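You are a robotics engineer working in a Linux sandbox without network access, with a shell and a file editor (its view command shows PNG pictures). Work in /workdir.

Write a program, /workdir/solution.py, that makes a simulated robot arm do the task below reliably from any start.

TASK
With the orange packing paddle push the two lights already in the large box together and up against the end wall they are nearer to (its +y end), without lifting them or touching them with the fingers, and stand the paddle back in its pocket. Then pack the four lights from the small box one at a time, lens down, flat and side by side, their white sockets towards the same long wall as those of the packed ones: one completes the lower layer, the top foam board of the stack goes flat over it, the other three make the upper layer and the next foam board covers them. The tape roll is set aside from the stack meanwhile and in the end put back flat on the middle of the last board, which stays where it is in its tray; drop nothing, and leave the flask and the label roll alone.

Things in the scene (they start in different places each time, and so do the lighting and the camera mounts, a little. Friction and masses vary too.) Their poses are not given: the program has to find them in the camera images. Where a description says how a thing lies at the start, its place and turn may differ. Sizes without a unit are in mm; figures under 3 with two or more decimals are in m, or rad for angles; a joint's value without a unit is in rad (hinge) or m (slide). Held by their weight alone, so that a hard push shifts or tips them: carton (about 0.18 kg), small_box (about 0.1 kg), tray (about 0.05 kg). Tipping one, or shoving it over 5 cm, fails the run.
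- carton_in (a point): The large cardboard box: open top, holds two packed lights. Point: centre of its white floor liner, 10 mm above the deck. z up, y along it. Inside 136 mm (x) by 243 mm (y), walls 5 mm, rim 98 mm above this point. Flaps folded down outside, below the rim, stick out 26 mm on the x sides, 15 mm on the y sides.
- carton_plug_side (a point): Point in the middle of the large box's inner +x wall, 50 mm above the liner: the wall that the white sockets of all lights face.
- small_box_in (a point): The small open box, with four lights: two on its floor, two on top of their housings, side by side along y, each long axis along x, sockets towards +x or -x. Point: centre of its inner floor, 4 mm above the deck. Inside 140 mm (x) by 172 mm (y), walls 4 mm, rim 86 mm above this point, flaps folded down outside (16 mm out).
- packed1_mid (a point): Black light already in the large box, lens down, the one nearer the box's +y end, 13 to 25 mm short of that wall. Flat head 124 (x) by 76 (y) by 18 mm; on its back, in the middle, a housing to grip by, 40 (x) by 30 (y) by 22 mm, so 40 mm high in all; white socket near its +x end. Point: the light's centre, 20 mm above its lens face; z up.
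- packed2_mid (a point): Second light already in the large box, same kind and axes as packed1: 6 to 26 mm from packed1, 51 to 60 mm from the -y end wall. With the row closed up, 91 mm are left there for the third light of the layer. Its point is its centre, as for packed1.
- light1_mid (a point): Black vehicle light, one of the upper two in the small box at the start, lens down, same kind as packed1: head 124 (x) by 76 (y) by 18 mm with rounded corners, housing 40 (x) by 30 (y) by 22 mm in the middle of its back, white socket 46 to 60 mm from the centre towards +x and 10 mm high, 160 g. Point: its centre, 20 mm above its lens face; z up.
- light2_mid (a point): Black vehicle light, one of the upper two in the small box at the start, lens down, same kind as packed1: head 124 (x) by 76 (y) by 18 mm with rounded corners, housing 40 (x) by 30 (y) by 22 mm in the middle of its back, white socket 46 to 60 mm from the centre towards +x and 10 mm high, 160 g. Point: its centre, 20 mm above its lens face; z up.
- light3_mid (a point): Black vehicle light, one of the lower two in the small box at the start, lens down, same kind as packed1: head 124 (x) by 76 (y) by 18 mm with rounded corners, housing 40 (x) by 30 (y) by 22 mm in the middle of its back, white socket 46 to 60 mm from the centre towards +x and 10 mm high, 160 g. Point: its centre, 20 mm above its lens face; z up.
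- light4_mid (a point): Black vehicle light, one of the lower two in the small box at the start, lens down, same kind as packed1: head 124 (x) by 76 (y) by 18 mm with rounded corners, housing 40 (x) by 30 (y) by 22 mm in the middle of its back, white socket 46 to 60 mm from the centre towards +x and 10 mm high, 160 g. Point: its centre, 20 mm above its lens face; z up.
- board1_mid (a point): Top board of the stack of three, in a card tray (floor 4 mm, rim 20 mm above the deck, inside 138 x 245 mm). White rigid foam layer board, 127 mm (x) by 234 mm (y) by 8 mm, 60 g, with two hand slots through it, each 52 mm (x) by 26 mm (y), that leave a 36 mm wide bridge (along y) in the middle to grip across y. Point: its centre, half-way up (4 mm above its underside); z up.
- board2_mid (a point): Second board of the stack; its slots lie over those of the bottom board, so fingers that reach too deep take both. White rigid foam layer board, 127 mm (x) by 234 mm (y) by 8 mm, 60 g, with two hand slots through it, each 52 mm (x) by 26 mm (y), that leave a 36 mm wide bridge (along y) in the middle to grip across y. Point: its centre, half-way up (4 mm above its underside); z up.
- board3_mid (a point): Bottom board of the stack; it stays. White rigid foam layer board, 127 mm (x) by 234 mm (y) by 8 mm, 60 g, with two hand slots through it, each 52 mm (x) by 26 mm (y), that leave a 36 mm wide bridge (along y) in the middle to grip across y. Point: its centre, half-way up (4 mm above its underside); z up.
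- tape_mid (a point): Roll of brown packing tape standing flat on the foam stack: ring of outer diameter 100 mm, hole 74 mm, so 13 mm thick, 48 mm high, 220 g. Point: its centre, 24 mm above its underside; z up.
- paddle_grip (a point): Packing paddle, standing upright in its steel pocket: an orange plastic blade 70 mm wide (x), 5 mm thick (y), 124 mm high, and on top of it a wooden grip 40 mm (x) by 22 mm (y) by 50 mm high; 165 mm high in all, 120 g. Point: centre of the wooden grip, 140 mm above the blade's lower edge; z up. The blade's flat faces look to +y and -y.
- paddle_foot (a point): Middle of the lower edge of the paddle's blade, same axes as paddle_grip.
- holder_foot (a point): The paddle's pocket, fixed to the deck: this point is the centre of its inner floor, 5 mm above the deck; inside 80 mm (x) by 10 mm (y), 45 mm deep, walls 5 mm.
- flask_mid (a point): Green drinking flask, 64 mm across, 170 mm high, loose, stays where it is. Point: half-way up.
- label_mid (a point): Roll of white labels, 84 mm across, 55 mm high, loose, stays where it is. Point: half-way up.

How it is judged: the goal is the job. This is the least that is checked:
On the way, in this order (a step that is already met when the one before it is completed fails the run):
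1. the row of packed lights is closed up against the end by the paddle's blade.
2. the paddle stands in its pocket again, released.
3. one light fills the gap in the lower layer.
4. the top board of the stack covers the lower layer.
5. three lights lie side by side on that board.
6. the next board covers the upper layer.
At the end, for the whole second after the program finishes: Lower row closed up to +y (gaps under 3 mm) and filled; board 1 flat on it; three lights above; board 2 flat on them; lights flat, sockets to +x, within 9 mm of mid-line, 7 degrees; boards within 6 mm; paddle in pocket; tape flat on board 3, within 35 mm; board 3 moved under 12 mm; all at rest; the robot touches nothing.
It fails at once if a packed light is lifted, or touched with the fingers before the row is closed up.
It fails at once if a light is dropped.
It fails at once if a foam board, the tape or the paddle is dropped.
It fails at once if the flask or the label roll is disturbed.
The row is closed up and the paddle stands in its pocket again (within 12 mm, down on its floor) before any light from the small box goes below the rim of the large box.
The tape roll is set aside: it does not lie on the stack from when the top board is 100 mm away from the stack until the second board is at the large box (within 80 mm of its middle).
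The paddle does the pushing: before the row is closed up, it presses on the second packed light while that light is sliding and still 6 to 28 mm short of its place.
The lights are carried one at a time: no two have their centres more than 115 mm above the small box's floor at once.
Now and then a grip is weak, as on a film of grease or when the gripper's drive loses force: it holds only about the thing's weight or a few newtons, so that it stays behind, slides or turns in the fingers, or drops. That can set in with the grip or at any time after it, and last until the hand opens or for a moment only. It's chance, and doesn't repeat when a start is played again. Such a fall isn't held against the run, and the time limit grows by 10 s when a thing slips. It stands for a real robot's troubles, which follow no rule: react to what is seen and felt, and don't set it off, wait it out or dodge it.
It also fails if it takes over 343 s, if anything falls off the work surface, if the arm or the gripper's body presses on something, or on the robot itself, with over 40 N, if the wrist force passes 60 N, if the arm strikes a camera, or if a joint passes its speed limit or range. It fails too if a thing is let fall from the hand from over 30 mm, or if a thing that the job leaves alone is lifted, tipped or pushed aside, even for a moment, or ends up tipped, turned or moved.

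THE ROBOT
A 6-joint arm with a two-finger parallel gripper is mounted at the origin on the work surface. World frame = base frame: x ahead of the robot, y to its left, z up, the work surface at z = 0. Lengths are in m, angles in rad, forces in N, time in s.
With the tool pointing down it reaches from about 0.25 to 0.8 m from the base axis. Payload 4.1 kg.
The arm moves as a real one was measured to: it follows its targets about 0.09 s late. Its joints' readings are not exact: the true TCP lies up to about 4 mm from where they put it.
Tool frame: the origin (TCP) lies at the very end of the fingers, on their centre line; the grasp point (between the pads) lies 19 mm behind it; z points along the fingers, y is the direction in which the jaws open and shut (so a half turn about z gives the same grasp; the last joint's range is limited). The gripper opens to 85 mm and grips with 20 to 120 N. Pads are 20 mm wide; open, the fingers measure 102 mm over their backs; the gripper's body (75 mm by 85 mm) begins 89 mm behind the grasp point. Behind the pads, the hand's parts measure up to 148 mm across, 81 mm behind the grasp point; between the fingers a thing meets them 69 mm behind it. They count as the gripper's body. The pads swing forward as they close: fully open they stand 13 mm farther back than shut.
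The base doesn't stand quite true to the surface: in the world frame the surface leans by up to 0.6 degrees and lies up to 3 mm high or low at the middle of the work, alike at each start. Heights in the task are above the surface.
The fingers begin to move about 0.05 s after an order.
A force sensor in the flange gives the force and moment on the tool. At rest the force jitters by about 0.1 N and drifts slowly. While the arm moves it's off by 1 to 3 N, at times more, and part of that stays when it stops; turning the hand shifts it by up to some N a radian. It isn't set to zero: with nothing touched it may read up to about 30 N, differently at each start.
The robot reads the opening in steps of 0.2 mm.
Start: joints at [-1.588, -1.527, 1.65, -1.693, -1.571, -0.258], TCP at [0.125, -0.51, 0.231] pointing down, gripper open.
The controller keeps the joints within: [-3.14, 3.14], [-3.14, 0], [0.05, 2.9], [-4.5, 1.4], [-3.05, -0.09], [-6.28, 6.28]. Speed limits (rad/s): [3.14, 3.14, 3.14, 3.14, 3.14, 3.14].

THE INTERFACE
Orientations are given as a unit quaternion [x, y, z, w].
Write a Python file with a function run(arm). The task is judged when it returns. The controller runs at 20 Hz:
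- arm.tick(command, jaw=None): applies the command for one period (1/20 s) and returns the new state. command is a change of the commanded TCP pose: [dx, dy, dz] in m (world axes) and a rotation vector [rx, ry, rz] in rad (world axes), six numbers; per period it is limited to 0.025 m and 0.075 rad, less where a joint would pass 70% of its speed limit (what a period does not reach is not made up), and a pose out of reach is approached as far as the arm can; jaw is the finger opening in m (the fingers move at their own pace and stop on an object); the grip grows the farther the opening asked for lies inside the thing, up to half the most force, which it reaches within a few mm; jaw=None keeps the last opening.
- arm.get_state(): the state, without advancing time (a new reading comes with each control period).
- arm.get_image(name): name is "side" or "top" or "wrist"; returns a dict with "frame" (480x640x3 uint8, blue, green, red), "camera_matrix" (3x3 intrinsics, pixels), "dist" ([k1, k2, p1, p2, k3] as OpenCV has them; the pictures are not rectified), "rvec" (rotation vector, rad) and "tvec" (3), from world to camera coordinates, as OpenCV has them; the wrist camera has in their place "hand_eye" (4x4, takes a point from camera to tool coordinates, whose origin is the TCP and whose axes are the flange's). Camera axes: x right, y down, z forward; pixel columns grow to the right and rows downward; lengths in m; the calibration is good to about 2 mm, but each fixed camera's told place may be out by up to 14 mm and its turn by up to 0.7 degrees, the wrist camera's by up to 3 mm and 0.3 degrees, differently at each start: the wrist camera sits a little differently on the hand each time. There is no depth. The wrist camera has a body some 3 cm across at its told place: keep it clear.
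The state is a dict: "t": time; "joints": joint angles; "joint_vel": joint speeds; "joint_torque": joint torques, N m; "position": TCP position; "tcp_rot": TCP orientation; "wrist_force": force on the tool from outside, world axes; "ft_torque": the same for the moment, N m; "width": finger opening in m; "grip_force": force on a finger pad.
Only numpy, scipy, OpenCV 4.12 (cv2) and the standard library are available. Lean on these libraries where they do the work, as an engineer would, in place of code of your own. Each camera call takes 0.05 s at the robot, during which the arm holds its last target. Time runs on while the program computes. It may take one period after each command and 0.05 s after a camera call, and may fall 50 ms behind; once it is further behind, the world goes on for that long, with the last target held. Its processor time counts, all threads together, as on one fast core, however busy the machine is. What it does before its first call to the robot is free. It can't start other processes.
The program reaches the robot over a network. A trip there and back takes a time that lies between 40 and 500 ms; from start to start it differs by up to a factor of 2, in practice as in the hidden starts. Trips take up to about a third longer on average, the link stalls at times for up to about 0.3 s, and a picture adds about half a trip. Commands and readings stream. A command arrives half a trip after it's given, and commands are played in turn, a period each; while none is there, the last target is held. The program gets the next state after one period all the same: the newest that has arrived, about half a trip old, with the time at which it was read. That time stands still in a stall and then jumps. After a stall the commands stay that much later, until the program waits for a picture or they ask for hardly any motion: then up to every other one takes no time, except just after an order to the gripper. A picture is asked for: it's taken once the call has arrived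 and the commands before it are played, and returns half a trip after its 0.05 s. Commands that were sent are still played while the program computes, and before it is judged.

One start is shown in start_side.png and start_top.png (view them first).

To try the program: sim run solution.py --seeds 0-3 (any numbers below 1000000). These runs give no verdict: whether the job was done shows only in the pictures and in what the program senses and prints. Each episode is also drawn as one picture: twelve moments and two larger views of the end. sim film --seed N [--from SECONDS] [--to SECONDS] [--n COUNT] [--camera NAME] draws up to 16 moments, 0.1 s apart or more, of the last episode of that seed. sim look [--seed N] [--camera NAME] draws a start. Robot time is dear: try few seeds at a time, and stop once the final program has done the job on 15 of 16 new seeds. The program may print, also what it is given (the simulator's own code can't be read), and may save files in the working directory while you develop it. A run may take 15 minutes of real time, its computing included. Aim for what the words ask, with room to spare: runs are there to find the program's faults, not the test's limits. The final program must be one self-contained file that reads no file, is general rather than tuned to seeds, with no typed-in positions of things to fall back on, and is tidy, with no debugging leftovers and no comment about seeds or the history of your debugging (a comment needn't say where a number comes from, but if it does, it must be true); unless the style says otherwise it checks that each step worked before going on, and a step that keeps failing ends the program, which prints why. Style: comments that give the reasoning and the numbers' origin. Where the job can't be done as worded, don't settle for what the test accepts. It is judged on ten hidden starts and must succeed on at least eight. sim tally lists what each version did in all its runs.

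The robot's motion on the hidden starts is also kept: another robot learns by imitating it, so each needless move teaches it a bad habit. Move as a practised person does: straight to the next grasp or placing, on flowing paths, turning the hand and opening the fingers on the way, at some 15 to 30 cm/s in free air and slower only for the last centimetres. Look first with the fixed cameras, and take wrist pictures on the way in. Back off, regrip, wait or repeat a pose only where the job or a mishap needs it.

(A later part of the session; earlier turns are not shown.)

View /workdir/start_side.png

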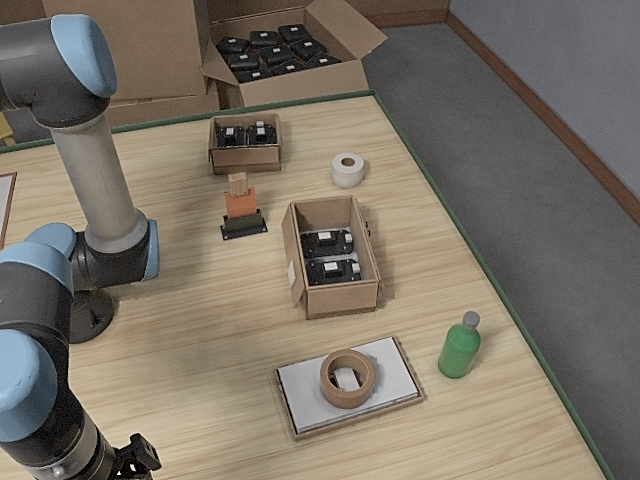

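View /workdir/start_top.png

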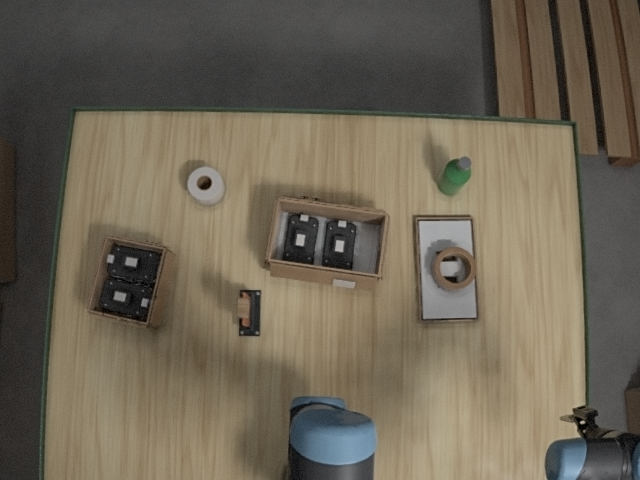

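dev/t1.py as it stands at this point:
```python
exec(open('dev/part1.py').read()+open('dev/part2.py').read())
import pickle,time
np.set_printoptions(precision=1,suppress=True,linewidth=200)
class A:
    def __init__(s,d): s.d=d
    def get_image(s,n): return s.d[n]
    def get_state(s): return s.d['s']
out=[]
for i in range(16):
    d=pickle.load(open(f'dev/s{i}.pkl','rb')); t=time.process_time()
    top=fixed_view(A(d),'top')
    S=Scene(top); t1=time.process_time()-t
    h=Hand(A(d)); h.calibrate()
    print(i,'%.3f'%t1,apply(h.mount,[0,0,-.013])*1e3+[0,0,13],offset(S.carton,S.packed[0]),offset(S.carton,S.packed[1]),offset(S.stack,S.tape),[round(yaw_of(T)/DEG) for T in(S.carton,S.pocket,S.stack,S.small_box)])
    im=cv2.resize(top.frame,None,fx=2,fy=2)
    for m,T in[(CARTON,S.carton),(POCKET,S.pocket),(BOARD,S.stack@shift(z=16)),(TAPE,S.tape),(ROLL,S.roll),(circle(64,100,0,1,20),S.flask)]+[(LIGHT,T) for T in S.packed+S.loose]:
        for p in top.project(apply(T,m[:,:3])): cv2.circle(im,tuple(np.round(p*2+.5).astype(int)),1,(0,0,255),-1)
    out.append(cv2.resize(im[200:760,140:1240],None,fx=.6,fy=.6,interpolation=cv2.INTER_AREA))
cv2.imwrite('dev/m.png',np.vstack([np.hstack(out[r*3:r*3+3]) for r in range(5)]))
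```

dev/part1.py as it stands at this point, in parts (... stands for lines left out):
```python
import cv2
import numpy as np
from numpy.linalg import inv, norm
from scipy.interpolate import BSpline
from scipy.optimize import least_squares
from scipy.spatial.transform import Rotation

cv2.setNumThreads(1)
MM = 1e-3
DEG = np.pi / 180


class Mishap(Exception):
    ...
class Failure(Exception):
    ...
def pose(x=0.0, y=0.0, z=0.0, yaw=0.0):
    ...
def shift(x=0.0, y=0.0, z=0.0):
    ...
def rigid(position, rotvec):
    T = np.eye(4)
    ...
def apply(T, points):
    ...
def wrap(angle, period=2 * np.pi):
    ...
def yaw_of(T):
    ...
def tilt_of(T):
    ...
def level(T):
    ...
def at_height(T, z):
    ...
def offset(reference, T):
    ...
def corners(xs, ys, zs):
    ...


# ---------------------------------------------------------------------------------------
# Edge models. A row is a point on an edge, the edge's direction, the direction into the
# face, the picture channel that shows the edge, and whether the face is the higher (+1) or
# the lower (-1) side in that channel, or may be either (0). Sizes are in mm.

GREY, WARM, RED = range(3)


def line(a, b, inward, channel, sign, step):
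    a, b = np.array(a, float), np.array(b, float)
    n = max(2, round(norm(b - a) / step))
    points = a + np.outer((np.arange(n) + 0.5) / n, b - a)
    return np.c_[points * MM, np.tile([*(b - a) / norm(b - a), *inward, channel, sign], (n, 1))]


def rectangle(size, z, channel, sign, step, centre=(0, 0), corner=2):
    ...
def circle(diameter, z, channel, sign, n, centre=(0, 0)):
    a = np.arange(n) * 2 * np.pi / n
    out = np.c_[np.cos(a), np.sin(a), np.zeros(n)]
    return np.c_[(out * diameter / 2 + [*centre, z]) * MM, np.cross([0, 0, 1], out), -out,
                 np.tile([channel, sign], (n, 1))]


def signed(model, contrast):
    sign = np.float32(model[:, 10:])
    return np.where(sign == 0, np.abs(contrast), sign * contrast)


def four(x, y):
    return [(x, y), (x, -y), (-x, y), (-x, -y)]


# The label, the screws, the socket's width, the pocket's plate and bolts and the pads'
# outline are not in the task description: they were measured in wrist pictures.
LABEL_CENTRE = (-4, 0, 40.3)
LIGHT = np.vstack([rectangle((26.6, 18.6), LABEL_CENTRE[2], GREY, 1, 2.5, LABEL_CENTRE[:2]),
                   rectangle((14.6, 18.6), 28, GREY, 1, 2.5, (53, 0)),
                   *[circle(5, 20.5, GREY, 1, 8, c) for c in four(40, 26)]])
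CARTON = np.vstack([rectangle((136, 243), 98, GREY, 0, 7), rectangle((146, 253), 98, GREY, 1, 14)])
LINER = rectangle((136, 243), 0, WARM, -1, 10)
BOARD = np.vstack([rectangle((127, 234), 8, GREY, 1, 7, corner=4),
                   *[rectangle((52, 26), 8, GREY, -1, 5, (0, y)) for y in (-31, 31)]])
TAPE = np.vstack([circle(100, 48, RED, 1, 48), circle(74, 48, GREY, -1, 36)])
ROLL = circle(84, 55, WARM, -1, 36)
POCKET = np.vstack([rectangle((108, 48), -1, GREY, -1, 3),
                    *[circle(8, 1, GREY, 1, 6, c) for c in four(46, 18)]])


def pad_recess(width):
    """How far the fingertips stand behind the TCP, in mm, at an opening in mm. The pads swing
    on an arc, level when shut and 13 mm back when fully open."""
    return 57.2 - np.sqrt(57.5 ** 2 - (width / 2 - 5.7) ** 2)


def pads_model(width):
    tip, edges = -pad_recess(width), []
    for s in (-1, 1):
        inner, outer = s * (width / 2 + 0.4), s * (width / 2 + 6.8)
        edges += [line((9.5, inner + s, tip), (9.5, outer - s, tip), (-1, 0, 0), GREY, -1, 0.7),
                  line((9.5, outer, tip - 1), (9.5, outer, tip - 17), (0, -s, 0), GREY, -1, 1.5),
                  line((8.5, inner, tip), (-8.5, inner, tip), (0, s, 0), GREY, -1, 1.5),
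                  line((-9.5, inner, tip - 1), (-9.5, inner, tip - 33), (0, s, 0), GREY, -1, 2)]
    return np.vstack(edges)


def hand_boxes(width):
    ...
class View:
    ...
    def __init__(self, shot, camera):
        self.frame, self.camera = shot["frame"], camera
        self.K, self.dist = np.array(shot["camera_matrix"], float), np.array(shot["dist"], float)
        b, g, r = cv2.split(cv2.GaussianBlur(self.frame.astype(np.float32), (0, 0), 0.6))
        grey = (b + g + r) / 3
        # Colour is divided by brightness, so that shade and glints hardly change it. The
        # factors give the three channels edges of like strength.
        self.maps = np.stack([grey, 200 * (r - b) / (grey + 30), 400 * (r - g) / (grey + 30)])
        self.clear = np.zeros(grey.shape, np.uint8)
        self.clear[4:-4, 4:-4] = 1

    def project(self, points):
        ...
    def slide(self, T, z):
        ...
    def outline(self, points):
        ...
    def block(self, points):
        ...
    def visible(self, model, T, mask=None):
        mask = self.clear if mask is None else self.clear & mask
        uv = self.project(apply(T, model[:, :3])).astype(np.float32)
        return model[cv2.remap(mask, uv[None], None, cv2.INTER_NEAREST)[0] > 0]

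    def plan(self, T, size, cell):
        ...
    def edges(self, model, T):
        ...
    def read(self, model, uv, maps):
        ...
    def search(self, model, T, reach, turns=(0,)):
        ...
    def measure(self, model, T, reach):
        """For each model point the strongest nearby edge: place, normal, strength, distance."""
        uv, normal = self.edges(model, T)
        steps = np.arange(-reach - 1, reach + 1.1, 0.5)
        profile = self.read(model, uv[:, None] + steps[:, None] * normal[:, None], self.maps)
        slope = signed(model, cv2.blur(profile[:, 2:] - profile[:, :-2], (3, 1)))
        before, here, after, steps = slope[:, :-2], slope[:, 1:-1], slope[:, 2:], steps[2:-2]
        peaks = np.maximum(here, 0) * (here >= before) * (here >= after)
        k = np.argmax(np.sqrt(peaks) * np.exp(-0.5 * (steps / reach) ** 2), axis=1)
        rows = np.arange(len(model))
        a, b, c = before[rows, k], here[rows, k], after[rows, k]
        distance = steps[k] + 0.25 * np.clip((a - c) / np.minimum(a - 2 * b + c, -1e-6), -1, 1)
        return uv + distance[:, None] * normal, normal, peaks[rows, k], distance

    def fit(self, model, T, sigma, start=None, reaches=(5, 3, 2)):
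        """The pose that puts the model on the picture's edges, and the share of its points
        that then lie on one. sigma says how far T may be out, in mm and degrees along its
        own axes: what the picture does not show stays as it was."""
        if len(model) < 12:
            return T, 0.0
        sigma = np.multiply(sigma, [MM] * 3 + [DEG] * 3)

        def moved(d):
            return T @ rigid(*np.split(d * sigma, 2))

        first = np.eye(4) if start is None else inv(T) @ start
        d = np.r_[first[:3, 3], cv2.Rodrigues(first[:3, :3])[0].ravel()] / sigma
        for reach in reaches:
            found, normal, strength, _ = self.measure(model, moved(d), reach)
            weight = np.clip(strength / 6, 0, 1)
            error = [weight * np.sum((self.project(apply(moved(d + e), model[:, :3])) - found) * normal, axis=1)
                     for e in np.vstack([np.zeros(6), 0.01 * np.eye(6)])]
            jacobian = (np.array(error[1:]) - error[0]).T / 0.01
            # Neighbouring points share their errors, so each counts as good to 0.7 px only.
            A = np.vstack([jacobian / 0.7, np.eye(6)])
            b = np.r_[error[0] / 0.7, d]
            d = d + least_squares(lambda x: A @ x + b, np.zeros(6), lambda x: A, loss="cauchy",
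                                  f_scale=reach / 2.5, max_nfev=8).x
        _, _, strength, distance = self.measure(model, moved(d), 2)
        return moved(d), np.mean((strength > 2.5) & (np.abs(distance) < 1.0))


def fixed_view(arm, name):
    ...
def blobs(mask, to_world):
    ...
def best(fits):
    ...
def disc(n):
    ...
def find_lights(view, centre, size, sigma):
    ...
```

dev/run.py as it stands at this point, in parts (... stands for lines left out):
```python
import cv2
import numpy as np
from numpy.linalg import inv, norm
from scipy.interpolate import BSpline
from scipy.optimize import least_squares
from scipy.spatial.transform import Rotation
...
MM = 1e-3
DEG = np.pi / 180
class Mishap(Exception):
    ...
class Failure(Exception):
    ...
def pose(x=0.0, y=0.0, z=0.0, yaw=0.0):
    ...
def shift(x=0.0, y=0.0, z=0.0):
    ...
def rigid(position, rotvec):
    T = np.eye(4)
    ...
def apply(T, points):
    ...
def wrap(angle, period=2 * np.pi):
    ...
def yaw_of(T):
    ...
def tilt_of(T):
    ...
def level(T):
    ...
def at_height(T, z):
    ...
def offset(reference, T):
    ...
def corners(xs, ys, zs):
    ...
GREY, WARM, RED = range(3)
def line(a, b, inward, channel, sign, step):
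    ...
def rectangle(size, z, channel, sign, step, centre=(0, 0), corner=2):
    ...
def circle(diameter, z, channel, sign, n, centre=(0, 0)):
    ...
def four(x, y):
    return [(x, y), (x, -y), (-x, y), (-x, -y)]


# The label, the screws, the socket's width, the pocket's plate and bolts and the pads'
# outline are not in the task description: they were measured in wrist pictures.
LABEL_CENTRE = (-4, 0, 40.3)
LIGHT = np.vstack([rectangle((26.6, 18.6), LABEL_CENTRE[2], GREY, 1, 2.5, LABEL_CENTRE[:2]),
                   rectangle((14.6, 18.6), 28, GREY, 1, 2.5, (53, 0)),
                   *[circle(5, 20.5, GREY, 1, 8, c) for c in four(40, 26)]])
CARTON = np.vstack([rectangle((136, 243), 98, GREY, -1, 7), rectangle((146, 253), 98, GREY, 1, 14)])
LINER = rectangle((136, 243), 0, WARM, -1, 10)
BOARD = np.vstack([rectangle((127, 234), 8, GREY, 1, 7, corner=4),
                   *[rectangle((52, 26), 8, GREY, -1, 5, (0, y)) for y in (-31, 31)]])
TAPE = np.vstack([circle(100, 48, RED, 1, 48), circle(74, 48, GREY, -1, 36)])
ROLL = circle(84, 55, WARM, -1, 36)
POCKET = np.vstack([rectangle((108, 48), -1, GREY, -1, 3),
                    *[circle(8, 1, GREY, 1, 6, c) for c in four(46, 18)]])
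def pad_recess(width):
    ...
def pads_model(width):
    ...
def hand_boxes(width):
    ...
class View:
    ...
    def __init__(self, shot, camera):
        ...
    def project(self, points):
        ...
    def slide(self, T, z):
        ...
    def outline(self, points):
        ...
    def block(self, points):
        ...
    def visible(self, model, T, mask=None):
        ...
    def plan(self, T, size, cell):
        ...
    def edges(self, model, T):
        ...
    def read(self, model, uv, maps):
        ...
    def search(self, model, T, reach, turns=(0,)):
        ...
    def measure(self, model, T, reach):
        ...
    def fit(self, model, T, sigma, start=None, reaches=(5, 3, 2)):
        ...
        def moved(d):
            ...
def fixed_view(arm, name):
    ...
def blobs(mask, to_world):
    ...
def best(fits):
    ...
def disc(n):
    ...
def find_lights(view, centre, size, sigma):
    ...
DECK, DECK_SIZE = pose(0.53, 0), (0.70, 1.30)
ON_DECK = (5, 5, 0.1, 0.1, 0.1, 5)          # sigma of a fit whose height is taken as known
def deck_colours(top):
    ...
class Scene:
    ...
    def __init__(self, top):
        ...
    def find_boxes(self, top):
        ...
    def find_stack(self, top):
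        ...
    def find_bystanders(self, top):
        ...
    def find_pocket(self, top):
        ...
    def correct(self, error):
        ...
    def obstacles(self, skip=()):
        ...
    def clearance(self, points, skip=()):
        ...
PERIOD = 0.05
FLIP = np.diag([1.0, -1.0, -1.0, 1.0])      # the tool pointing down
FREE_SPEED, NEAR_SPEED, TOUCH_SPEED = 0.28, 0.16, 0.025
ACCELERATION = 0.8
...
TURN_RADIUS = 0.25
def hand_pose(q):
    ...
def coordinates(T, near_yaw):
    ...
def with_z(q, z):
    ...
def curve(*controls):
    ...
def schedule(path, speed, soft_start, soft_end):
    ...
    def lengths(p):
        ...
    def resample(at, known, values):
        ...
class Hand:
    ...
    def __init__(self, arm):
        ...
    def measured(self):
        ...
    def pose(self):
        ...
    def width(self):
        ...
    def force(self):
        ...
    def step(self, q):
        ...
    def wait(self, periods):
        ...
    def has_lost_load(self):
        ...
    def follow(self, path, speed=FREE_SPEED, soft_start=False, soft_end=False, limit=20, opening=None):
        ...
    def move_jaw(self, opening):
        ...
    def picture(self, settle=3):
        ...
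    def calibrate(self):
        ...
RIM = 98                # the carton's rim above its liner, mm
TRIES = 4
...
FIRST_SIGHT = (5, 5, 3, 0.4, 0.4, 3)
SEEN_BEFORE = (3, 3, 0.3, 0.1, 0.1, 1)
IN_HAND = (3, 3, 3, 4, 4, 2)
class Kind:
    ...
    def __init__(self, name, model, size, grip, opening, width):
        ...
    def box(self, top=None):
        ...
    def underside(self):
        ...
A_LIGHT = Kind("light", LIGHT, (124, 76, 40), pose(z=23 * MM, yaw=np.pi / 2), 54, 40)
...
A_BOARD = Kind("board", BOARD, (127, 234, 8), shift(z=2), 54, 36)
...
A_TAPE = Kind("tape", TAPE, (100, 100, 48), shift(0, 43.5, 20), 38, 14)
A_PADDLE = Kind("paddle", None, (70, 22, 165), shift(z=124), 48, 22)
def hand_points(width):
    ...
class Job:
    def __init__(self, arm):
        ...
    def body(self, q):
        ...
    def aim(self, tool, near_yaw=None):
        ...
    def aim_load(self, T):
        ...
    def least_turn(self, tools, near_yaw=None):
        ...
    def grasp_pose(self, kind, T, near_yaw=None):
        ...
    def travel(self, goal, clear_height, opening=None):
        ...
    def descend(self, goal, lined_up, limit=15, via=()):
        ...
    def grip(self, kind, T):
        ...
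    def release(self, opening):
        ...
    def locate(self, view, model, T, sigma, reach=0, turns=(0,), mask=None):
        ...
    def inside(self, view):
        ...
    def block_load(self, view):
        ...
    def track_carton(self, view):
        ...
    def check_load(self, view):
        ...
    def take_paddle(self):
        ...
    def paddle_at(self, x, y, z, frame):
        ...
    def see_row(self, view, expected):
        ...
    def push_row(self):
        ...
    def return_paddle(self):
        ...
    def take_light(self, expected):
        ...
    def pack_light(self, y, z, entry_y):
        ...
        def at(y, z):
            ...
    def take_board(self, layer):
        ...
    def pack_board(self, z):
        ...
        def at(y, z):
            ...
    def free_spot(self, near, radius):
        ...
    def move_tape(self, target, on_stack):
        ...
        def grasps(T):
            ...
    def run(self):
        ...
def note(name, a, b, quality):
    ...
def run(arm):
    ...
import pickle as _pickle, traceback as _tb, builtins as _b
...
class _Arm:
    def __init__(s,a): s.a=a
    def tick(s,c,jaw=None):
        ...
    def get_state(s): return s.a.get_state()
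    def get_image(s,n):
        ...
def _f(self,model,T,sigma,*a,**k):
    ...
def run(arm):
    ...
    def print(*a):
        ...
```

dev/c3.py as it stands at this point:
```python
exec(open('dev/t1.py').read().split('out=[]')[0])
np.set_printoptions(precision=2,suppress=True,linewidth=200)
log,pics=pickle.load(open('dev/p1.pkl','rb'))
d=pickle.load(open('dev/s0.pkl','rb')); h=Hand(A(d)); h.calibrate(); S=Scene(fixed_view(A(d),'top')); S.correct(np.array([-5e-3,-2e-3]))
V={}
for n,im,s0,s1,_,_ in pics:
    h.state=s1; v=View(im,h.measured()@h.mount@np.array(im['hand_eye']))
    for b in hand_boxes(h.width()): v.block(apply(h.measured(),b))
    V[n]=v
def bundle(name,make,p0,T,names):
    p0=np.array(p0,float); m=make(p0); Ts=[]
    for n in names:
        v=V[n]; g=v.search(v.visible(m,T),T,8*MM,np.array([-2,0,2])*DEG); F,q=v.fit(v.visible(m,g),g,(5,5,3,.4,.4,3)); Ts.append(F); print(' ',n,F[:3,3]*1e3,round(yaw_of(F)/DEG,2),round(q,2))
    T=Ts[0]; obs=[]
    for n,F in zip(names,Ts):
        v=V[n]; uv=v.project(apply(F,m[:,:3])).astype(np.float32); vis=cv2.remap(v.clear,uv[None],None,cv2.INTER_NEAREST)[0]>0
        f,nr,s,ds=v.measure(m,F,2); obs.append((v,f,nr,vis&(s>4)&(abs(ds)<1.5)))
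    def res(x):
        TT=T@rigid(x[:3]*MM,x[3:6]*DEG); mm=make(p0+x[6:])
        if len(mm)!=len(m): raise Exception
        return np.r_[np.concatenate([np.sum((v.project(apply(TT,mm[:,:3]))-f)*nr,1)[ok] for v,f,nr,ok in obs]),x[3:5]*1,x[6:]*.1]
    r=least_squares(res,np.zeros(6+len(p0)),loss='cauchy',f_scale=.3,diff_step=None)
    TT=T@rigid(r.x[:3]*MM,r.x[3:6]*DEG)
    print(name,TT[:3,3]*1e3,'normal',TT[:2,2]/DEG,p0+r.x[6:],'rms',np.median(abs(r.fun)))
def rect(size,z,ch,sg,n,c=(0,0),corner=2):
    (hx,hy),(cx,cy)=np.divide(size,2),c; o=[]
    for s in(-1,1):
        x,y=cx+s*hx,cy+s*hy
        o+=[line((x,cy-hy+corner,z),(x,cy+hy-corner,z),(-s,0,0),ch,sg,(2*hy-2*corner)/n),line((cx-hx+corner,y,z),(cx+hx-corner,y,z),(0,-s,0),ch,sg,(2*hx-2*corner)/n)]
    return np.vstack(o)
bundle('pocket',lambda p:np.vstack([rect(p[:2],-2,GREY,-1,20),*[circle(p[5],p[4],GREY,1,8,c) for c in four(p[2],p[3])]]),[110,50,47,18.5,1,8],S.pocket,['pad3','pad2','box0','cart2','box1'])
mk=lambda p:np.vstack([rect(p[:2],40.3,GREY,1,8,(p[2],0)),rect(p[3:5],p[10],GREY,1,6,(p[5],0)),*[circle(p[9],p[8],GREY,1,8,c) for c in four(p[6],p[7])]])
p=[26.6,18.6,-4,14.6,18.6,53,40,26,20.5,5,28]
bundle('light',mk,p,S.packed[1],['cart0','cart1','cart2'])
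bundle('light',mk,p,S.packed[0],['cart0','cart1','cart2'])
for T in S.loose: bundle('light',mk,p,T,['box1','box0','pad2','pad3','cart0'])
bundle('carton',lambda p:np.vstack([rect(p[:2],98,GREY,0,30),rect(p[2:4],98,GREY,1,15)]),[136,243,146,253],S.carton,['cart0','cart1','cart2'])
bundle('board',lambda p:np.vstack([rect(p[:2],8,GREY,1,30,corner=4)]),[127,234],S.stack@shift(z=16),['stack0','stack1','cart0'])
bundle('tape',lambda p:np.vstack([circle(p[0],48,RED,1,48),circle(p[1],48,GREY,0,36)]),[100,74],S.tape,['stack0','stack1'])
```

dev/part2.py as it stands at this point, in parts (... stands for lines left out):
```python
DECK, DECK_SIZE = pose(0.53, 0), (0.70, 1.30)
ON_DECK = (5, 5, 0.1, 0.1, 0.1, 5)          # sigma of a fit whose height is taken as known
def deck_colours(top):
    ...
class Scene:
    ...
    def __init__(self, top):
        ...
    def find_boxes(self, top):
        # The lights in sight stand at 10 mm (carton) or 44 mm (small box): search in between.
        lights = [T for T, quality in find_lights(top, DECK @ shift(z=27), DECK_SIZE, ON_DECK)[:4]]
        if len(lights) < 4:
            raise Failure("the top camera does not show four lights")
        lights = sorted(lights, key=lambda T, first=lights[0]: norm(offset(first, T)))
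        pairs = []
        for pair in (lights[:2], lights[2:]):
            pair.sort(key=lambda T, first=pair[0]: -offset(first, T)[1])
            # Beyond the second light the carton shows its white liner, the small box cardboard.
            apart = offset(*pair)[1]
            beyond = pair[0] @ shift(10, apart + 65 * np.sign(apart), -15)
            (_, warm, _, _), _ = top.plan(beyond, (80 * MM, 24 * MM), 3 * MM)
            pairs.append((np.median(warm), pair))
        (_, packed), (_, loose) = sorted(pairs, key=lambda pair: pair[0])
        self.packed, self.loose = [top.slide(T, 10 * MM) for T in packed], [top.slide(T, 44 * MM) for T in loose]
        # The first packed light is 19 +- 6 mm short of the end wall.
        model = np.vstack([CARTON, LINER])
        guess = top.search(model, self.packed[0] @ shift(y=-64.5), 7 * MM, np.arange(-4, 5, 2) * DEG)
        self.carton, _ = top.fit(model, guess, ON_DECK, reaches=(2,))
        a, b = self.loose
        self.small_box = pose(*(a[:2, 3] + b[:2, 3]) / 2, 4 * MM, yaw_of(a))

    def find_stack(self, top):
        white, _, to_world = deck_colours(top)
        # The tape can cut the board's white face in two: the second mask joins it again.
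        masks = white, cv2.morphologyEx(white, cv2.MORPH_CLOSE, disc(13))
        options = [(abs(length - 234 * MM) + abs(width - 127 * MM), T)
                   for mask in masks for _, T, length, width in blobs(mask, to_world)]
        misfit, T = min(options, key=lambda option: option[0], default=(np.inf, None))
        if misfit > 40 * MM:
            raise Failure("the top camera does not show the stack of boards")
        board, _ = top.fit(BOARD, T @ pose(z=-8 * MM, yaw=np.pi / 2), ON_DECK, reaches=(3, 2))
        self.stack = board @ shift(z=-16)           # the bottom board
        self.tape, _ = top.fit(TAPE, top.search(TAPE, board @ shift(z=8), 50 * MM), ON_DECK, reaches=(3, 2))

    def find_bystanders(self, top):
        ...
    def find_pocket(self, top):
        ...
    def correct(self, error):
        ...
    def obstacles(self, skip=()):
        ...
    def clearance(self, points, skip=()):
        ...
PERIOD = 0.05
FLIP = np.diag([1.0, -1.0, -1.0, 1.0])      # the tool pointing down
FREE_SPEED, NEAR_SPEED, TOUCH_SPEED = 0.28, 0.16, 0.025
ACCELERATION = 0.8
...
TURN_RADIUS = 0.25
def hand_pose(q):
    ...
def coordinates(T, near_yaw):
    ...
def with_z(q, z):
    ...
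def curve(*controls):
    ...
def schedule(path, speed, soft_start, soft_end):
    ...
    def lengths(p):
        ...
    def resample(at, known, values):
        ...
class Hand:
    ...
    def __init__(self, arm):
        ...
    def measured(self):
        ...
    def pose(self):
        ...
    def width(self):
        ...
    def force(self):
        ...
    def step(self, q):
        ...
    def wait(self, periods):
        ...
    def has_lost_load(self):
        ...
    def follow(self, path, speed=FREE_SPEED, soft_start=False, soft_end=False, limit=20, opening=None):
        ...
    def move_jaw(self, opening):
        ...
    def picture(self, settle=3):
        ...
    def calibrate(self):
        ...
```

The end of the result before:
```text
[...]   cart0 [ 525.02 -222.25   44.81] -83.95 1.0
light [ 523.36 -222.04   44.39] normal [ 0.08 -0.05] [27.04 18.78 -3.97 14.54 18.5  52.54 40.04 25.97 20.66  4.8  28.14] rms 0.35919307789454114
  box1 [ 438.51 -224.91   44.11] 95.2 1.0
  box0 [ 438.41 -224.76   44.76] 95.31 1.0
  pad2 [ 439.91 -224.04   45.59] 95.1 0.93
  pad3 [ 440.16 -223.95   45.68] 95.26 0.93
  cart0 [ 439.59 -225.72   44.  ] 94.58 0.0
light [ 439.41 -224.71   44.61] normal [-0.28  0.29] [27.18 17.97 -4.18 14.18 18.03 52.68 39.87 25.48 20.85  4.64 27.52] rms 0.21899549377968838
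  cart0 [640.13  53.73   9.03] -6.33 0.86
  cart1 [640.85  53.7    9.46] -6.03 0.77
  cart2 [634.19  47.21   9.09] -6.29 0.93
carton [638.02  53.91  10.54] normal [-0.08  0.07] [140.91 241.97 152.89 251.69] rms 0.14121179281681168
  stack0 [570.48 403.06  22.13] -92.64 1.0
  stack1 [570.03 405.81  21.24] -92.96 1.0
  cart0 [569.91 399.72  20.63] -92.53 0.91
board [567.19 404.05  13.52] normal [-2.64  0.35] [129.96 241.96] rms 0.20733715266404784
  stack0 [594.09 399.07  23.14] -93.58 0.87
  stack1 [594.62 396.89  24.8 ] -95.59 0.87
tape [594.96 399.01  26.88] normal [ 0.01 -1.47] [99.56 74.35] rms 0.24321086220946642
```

```bash
cd /workdir; python3 - <<'E'
s=open('dev/part1.py').read()
s=s.replace('''        b, g, r = cv2.split(cv2.GaussianBlur(self.frame.astype(np.float32), (0, 0), 0.6))
        grey = (b + g + r) / 3
''','''        b, g, r = cv2.split(self.frame.astype(np.float32))
        grey = 0.114 * b + 0.587 * g + 0.299 * r
''')
s=s.replace('''        slope = signed(model, cv2.blur(profile[:, 2:] - profile[:, :-2], (3, 1)))
''','''        # The lens blurs light, not pixel values: with the gamma left in, bright faces would
        # measure about a pixel too wide.
        peak = profile.max(axis=1, keepdims=True) + 1
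        profile = np.where(model[:, 9:10] == GREY, peak / GAMMA * np.abs(profile / peak) ** GAMMA, profile)
        slope = signed(model, cv2.GaussianBlur(profile[:, 2:] - profile[:, :-2], (7, 1), 1.3))
''')
s=s.replace("GREY, WARM, RED = range(3)","GREY, WARM, RED = range(3)\nGAMMA = 2.2")
s=s.replace("rectangle((136, 243), 98, GREY, 0, 7)","rectangle((136, 243), 98, GREY, -1, 7)")
s=s.replace('''rectangle((108, 48), -1, GREY, -1, 3)''','''rectangle((110, 50), -2, GREY, -1, 3)''').replace("four(46, 18)","four(47, 17.5)")
open('dev/part1.py','w').write(s)
E
python3 dev/c3.py
cat > dev/c4.py <<'E'
exec(open('dev/t1.py').read().split('out=[]')[0])
np.set_printoptions(precision=2,suppress=True,linewidth=200)
D=[pickle.load(open(f'dev/s{i}.pkl','rb')) for i in range(16)]
def fingers(w,hx=11,th=6.5,tip=-13.2,dw=0):
    L=[]
    for s in(-1,1):
        i,o=s*(w+dw)/2,s*((w+dw)/2+th)
        L+=[line((hx,i+s*1,tip),(hx,o-s*1,tip),(-1,0,0),GREY,-1,0.7), line((hx,o,tip-1),(hx,o,tip-17),(0,-s,0),GREY,-1,1.5),
            line((hx-1,i,tip),(-hx+1,i,tip),(0,s,0),GREY,-1,1.5), line((-hx,i,tip-1),(-hx,i,tip-33),(0,s,0),GREY,-1,2)]
    return L
for par in [dict(hx=9.5,th=6.4,dw=.8),dict(hx=10,th=7),dict(hx=9.7,th=6.8,dw=.3),dict(hx=9.7,th=6.8,dw=0)]:
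  L=fingers(85.47,**par); m=np.vstack(L); idx=np.cumsum([0]+[len(l) for l in L]); A_=[];O=[]
  for d in D:
    v=View(d['wrist'],np.array(d['wrist']['hand_eye']))
    T0=pose(*v.camera[:3,3]); mm=m.copy(); mm[:,:3]-=T0[:3,3]
    T,q=v.fit(mm,T0,(2,2,2,.15,.15,.15),v.search(m,np.eye(4),5*MM)@T0,(3,2,2)); off=v.measure(mm,T,2)[3]
    tipc=apply(T@inv(T0),[0,0,-.013])-[0,0,-.013]
    A_.append(np.r_[tipc*1e3,cv2.Rodrigues(T[:3,:3])[0].ravel()/DEG,q]);O.append([np.median(off[idx[i]:idx[i+1]]) for i in range(8)])
  print(par,np.mean(A_,0),np.std(A_,0),np.mean(O,0))
E
python3 dev/c4.py
```

```text
  pad3 [421.68 -19.8    6.28] 6.59 0.76
  pad2 [421.39 -19.89   6.7 ] 6.61 0.7
  box0 [420.99 -22.01   4.95] 6.08 0.77
  cart2 [425.39 -20.05  10.25] 6.63 0.79
  box1 [422.39 -25.95  11.12] 6.54 0.55
pocket [420.3  -20.07   2.06] normal [ 0.18 -0.32] [111.48  50.26  47.21  17.6    1.69   7.82] rms 0.28161275687804205
  cart0 [631.08  29.06   9.27] -5.65 1.0
  cart1 [631.41  29.06   9.48] -5.58 0.98
  cart2 [631.34  28.03   8.54] -5.37 0.92
light [631.94  28.96  11.27] normal [ 0.13 -0.13] [26.35 18.3  -4.29 14.05 18.07 52.45 39.8  25.86 22.32  3.96 26.91] rms 0.1710307238474871
  cart0 [640.33 120.1    9.78] -6.08 1.0
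  cart1 [640.34 120.37   9.01] -5.93 0.94
  cart2 [640.38 119.42   7.72] -6.03 0.92
light [640.7  119.79  10.86] normal [ 0.17 -0.03] [26.44 18.33 -4.09 14.09 18.18 52.68 39.92 25.89 21.13  3.96 27.51] rms 0.1472313815990111
  box1 [ 523.34 -221.86   43.15] -84.28 0.9
  box0 [ 522.85 -222.06   43.06] -84.24 0.95
  pad2 [ 524.77 -224.07   41.46] -84.19 0.92
  pad3 [ 524.97 -223.81   42.23] -84.02 0.89
  cart0 [ 524.02 -223.8    43.53] -83.98 0.99
light [ 523.7  -222.06   44.9 ] normal [-0.2  -0.14] [26.41 18.33 -4.01 13.89 18.96 52.66 40.1  26.13 20.75  4.35 27.96] rms 0.3286422395753724
  box1 [ 437.81 -224.64   42.62] 94.92 0.93
  box0 [ 438.02 -224.8    44.48] 95.45 1.0
  pad2 [ 439.69 -224.91   44.69] 95.02 0.91
  pad3 [ 440.02 -224.69   45.11] 95.35 0.85
  cart0 [ 437.96 -227.46   44.  ] 96.63 0.0
light [ 439.36 -224.67   45.21] normal [-0.09 -0.01] [26.4  17.3  -4.03 13.57 18.85 52.81 39.91 25.44 20.78  4.05 27.19] rms 0.1628687316516383
  cart0 [639.96  53.75   9.93] -6.35 0.86
  cart1 [640.27  53.79  10.22] -6.31 0.83
  cart2 [634.73  52.12   9.81] -6.28 0.91
carton [637.75  53.97  10.82] normal [-0.02  0.04] [141.03 242.57 150.25 251.92] rms 0.15109394494982653
  stack0 [570.15 403.    21.23] -92.63 1.0
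  stack1 [569.94 405.36  21.24] -93.01 1.0
  cart0 [569.18 400.52  20.19] -92.52 1.0
board [566.93 403.95  14.19] normal [-3.02  0.37] [129.3  241.63] rms 0.2255487086904699
  stack0 [594.07 398.14  24.05] -93.65 0.81
  stack1 [594.59 397.15  26.19] -95.65 0.85
tape [594.91 398.61  27.66] normal [-0.02 -0.97] [99.91 74.46] rms 0.2702059970358408
{'hx': 9.5, 'th': 6.4, 'dw': 0.8} [-1.56 -0.09  0.06  0.01  0.02 -0.04  0.95] [1.11 1.26 1.35 0.12 0.01 0.09 0.06] [-0.03 -0.4   0.03 -0.24  0.03 -0.79 -0.15 -0.21]
{'hx': 10, 'th': 7} [-1.55  0.01 -1.44  0.04 -1.3   0.    0.87] [1.23 1.27 1.31 0.11 0.87 0.16 0.05] [-0.06  0.62  0.01  0.39 -0.01  0.45 -0.02  0.49]
{'hx': 9.7, 'th': 6.8, 'dw': 0.3} [-1.33 -0.02 -0.95 -0.   -0.1  -0.01  0.98] [1.16 1.25 1.34 0.1  0.19 0.12 0.04] [ 0.01  0.23 -0.01  0.22  0.02  0.03 -0.11  0.14]
{'hx': 9.7, 'th': 6.8, 'dw': 0} [-1.1   0.03 -1.56 -0.01 -0.23 -0.01  0.97] [1.18 1.24 1.34 0.11 0.36 0.13 0.04] [ 0.01  0.29 -0.02  0.26  0.01  0.08 -0.09  0.19]
```

```bash
cd /workdir; cat > dev/c5.py <<'E'
exec(open('dev/c3.py').read().split('def bundle')[0])
T=pose(.6401,.0538,.010,-6.3*DEG); out=[]
for n in('cart0','cart1','cart2'):
    v=V[n]; (g,w,r,c),tw=v.plan(T@shift(z=98),(.2,.3),.0003)
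    im=cv2.cvtColor(np.clip(g*1.2,0,255).astype(np.uint8),cv2.COLOR_GRAY2BGR); h_,w_=g.shape
    for m in CARTON[::2]: cv2.circle(im,(int(m[0]/.0003+w_/2),int(m[1]/.0003+h_/2)),1,(0,0,255),-1)
    out.append(im)
cv2.imwrite('dev/m.png',np.hstack(out))
E
python3 dev/c5.py
```

View /workdir/dev/m.png

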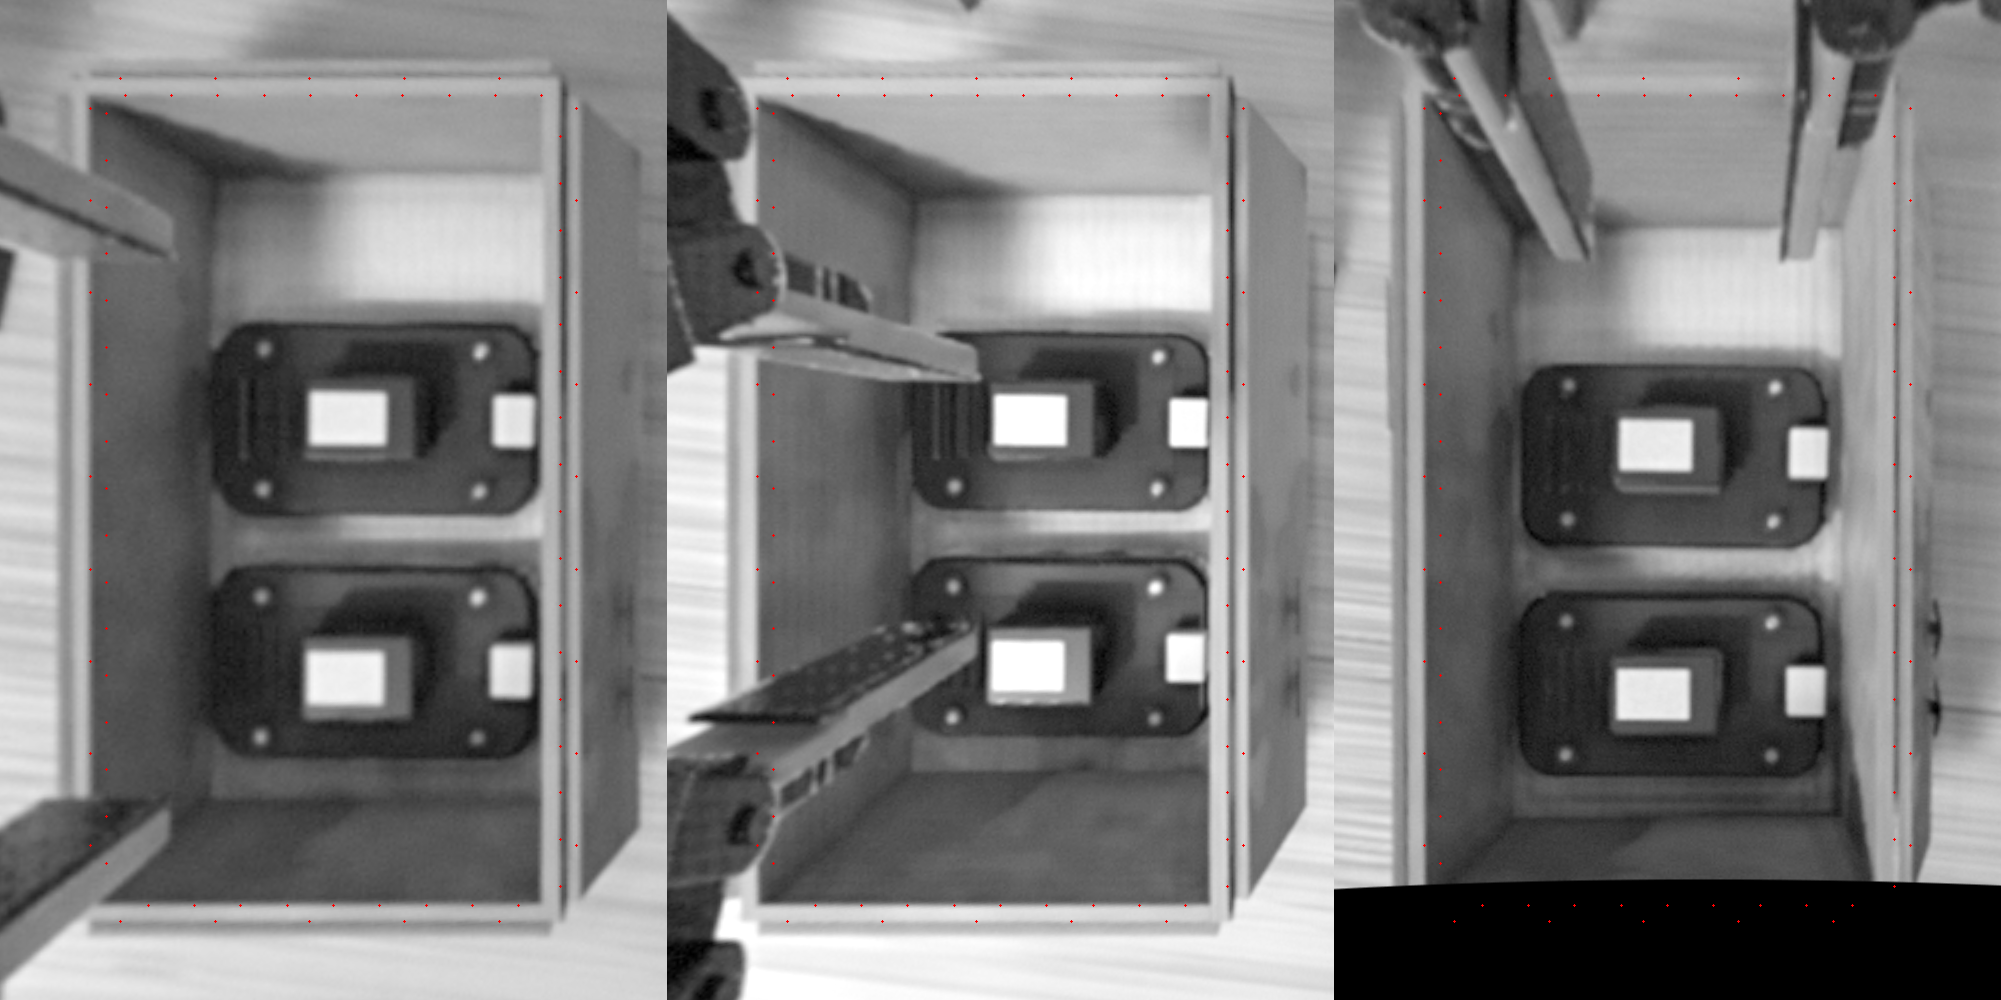

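```bash
cd /workdir; python3 - <<'E'
s=open('dev/part1.py').read()
s=s.replace("np.tile([*(b - a) / norm(b - a), *inward, channel, sign], (n, 1))]","np.tile([*(b - a) / norm(b - a), *inward, channel, sign, -99, 99], (n, 1))]")
s=s.replace("np.tile([channel, sign], (n, 1))]","np.tile([channel, sign, -99, 99], (n, 1))]")
s=s.replace("sign = np.float32(model[:, 10:])","sign = np.float32(model[:, 10:11])")
s=s.replace('''def signed(model''','''def seen_from(side, model, margin=0.0):
    """Edges that count only when the camera is on the face's side of them (+1) or beyond
    them (-1), by more than the margin, a share of the camera's height."""
    return np.c_[model[:, :11], np.tile([margin, 99] if side > 0 else [-99, -margin], (len(model), 1))]


def signed(model''')
a=s.index("LIGHT = np.vstack"); b=s.index("def pad_recess")
s=s[:a]+'''LIGHT = np.vstack([rectangle((26.3, 18.3), LABEL_CENTRE[2], GREY, 1, 2.5, LABEL_CENTRE[:2]),
                   rectangle((14, 18.2), 28, GREY, 1, 2.5, (53, 0)),
                   *[circle(4, 20.8, GREY, 1, 8, c) for c in four(40, 26)]])
# Next to the rim lies a darker inner wall or, seen from outside, the contents in any shade.
CARTON = np.vstack([seen_from(1, rectangle((136, 243), 98, GREY, -1, 7), 0.03),
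                    seen_from(-1, rectangle((136, 243), 98, GREY, 0, 7)),
                    rectangle((146, 253), 98, GREY, 1, 14)])
# Colour is too blurred to measure by, but tells the rim from the flaps' edges beside it.
CARTON_COLOURS = np.vstack([seen_from(1, rectangle((136, 243), 0, WARM, -1, 10)),
                            seen_from(-1, rectangle((136, 243), 98, WARM, -1, 7))])
# Where a board's side is in sight, it and the boards below blend into the white top.
BOARD = np.vstack([seen_from(1, rectangle((127.2, 234.2), 8, GREY, 1, 6, corner=4), 0.15),
                   *[rectangle((52, 26), 8, GREY, -1, 5, (0, y)) for y in (-31, 31)]])
TAPE = np.vstack([seen_from(1, circle(100, 48, RED, 1, 48)), seen_from(-1, circle(100, 48, GREY, 1, 48)),
                  circle(74, 48, GREY, 0, 36)])
ROLL = circle(84, 55, WARM, -1, 36)
POCKET = np.vstack([seen_from(1, rectangle((110, 50), -2.5, GREY, -1, 3)),
                    seen_from(-1, rectangle((110, 50), -5, GREY, -1, 3)),
                    *[circle(8, -1, GREY, 1, 8, c) for c in four(47, 17.5)]])


'''+s[b:]
s=s.replace('''        return model[cv2.remap(mask, uv[None], None, cv2.INTER_NEAREST)[0] > 0]''','''        to_camera = (inv(T) @ self.camera)[:3, 3] - model[:, :3]
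        side = np.sum(to_camera * model[:, 6:9], axis=1) / np.abs(to_camera[:, 2])
        in_sight = cv2.remap(mask, uv[None], None, cv2.INTER_NEAREST)[0] > 0
        return model[in_sight & (side > model[:, 11]) & (side <= model[:, 12])]''')
a=s.index("            # Neighbouring points"); b=s.index("        _, _, strength, distance = self.measure(model, moved(d), 2)")
s=s[:a]+'''            change = np.zeros(6)
            for _ in range(5):
                # Cauchy weights drop stray edges. Neighbouring points share their errors, so
                # each counts as good to 0.7 px only.
                trust = 1 / np.hypot(1, (error[0] + jacobian @ change) * 3 / reach) / 0.7
                change = -np.linalg.lstsq(np.vstack([trust[:, None] * jacobian, np.eye(6)]),
                                          np.r_[trust * error[0], d], rcond=None)[0]
            d = d + change
'''+s[b:]
s=s.replace("from scipy.optimize import least_squares\n","")
s=s.replace("start=None, reaches=(5, 3, 2))","start=None, reaches=(3, 2, 2))")
s=s.replace("s * (width / 2 + 0.4), s * (width / 2 + 6.8)","s * (width / 2 + 0.15), s * (width / 2 + 6.85)").replace("9.5,","9.7,")
open('dev/part1.py','w').write(s)
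s=open('dev/part2.py').read()
s=s.replace("np.vstack([CARTON, LINER])","top.visible(np.vstack([CARTON, CARTON_COLOURS]), self.packed[0] @ shift(y=-64.5))")
s=s.replace("top.fit(BOARD, T @ pose(z=-8 * MM, yaw=np.pi / 2)","top.fit(BOARD, T @ pose(z=-8 * MM, yaw=np.pi / 2)")
open('dev/part2.py','w').write(s)
s=open('dev/c3.py').read()
s=s.replace("np.set_printoptions(precision=2","from scipy.optimize import least_squares\nnp.set_printoptions(precision=2")
s=s[:s.index("bundle('pocket'")]
s+='''
def each(name,m,T,names,extra=None):
    for n in names:
        v=V[n]; g=v.search(v.visible(m if extra is None else np.vstack([m,extra]),T),T,8*MM,np.array([-2,0,2])*DEG); F,q=v.fit(v.visible(m,g),g,(5,5,3,.4,.4,3)); print(name,n,g[:2,3]*1e3,F[:3,3]*1e3,round(yaw_of(F)/DEG,2),F[:2,2]/DEG,round(q,2))
each('pocket',POCKET,S.pocket,['pad3','pad2','box0','cart2','box1'])
each('carton',CARTON,S.carton,['cart0','cart1','cart2'],CARTON_COLOURS)
for T in S.packed: each('light',LIGHT,T,['cart0','cart1','cart2'])
for T in S.loose: each('light',LIGHT,T,['box1','box0','pad2','pad3'])
each('board',BOARD,S.stack@shift(z=16),['stack0','stack1','cart0'])
each('tape',TAPE,S.tape,['stack0','stack1'])
'''
open('dev/c3.py','w').write(s)
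E
python3 dev/c3.py; python3 dev/c4.py; python3 dev/t1.py
```

```text
pocket pad3 [421.57 -19.53] [421.46 -19.8    5.43] 6.71 [-0.01  0.03] 0.77
pocket pad2 [420.86 -19.85] [421.27 -19.87   5.79] 6.69 [0.02 0.01] 0.77
pocket box0 [421.68 -21.52] [418.49 -17.21  -2.85] 6.5 [-0.21  0.65] 0.76
pocket cart2 [421.96 -21.31] [423.06 -21.08   7.37] 6.7 [-0.05  0.14] 0.85
pocket box1 [421.44 -20.89] [421.41 -23.61   9.41] 6.77 [-0.07 -0.2 ] 0.61
carton cart0 [634.22  54.63] [634.83  54.4    8.79] -6.23 [-0.02  0.01] 1.0
carton cart1 [633.92  54.39] [635.04  54.42   9.11] -6.18 [0.01 0.  ] 0.95
carton cart2 [634.64  52.03] [634.61  52.01   8.71] -6.23 [-0.04  0.26] 0.94
light cart0 [641.36 120.54] [640.55 119.98   9.72] -6.02 [ 0.02 -0.1 ] 1.0
light cart1 [640.74 120.34] [640.61 120.2    9.21] -5.91 [ 0.   -0.14] 1.0
light cart2 [640.59 119.21] [640.17 119.2    8.54] -5.9 [ 0.07 -0.01] 1.0
light cart0 [630.99  29.65] [631.5   29.16   9.41] -5.63 [ 0.02 -0.17] 1.0
light cart1 [631.51  29.31] [631.85  29.11   9.82] -5.56 [-0.02  0.  ] 1.0
light cart2 [631.31  28.22] [631.24  28.15   9.03] -5.42 [0.09 0.15] 1.0
light box1 [ 523.36 -221.62] [ 523.05 -221.77   43.01] -84.17 [ 0.2  -0.13] 1.0
light box0 [ 523.2 -222.5] [ 522.82 -221.99   43.1 ] -84.13 [ 0.16 -0.07] 1.0
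light pad2 [ 524.19 -221.08] [ 524.79 -222.07   43.23] -84.16 [ 0.04 -0.13] 1.0
light pad3 [ 524.2  -221.19] [ 524.86 -222.     43.41] -84.12 [ 0.1  -0.12] 1.0
light box1 [ 438.58 -224.86] [ 438.22 -224.75   42.99] 95.19 [-0.07  0.17] 1.0
light box0 [ 438.25 -223.97] [ 438.22 -224.78   43.86] 95.31 [ 0.03 -0.05] 1.0
light pad2 [ 439.41 -223.87] [ 439.94 -224.35   44.09] 95.16 [ 0.04 -0.07] 0.93
light pad3 [ 439.41 -223.87] [ 440.18 -224.23   44.33] 95.32 [-0.06 -0.05] 0.93
board stack0 [569.61 402.68] [569.94 403.06  19.75] -92.57 [ 0.03 -0.06] 0.77
board stack1 [570.34 403.48] [569.69 402.99  20.18] -92.55 [-0.24  0.1 ] 0.8
board cart0 [584.17 400.69] [584.68 398.41  18.99] -96.03 [-0.03  0.01] 0.12
tape stack0 [595.26 397.31] [593.87 398.23  23.06] -95.62 [ 0.03 -0.04] 0.67
tape stack1 [594.11 400.02] [594.25 399.69  27.84] -93.62 [-0.01 -0.01] 0.58
{'hx': 9.5, 'th': 6.4, 'dw': 0.8} [-1.54 -0.08  0.04  0.03  0.01 -0.03  0.95] [1.12 1.26 1.34 0.06 0.02 0.07 0.06] [-0.02 -0.39  0.02 -0.25  0.03 -0.76 -0.16 -0.25]
{'hx': 10, 'th': 7} [-1.37  0.02 -1.55  0.01 -0.09  0.01  0.86] [1.21 1.24 1.33 0.06 0.02 0.1  0.05] [ 0.04  0.6  -0.04  0.71  0.06  0.44 -0.06  0.6 ]
{'hx': 9.7, 'th': 6.8, 'dw': 0.3} [-1.33 -0.02 -0.94  0.01 -0.06 -0.01  0.98] [1.16 1.25 1.34 0.06 0.03 0.09 0.04] [ 0.    0.23 -0.01  0.24  0.02  0.03 -0.11  0.14]
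{'hx': 9.7, 'th': 6.8, 'dw': 0} [-1.08  0.03 -1.56  0.01 -0.07 -0.    0.98] [1.16 1.24 1.33 0.06 0.03 0.09 0.04] [ 0.02  0.27 -0.02  0.3   0.03  0.08 -0.1   0.19]
0 0.678 [ 2.2 -0.7  2. ] [-2.5 66.3  0. ] [ -1.4 -25.1   0. ] [ 4.6 25.7 24. ] [-7, 6, -94, -85]
1 0.395 [2.2 2.  1. ] [-1.6 65.3  0. ] [  0.2 -25.9   0. ] [ 6.3  0.3 24. ] [6, -6, 92, -92]
2 0.399 [ 3.  -0.7  0.1] [-1.2 67.3  0.1] [  0.8 -28.5  -0. ] [ 0.5 20.9 24. ] [-6, 8, -95, -99]
3 0.409 [ 0.6 -0.3  2.1] [ 0.7 62.2  0. ] [ -0.3 -28.2  -0. ] [  0.3 -18.   24. ] [1, -4, 97, -97]
4 0.332 [ 0.2 -0.  -1.6] [ 0.6 64.6  0. ] [ -1.3 -27.7   0. ] [-5.7  3.6 24. ] [-6, 8, -90, 82]
5 0.364 [-1.3 -0.8 -1. ] [-1.  66.7 -0.1] [  1.  -28.6   0.1] [ -5.2 -10.6  24. ] [-3, -2, -100, -101]
6 0.351 [ 1.  -0.9  2.8] [-1.4 62.1  0. ] [  0.1 -29.1  -0. ] [-1.5 -2.3 24. ] [-1, -7, 98, 88]
7 0.386 [1.  0.6 1.4] [-1.3 65.   0. ] [ -0.  -27.9   0. ] [-8.1 -7.2 24. ] [-3, 9, -107, -83]
8 0.492 [1.4 1.1 1.6] [-1.6 63.7 -0.1] [ -1.6 -27.5   0. ] [-1.6 22.4 24. ] [4, -5, -93, 86]
9 0.480 [ 0.8 -1.3  1.2] [ 0.5 67.3 -0. ] [  1.5 -27.6   0. ] [ 7.2 16.7 24. ] [3, -3, -101, -81]
10 0.467 [ 2.6  1.9 -0.9] [ 0.5 63.1 -0. ] [ -1.8 -27.6   0. ] [ 1.3  4.7 24. ] [-5, -7, -100, -81]
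11 0.409 [ 3.1 -1.  -0.4] [-2.3 64.9  0. ] [  0.1 -28.3   0. ] [ -7.4 -19.5  24. ] [-7, 3, 89, 83]
12 0.379 [-0.1  0.2  2.4] [ 1.3 69.9  0.1] [  1.  -24.4   0. ] [-5.2 24.4 24. ] [-5, -1, -100, 82]
13 0.573 [ 0.9 -1.8  1.8] [ 1.  68.4  0. ] [  1.4 -29.6  -0. ] [  0.1 -30.9  24. ] [-3, 0, 108, -101]
14 0.568 [ 2.1 -0.8  1.1] [ 0.8 65.2  0. ] [ -2.5 -28.6   0. ] [-10.1  11.9  24. ] [5, -4, -106, 96]
15 0.550 [0.5 2.6 2.8] [ 0.4 64.7 -0. ] [  0.6 -27.5   0. ] [  4.  -13.4  24. ] [-6, -1, -93, -94]
```

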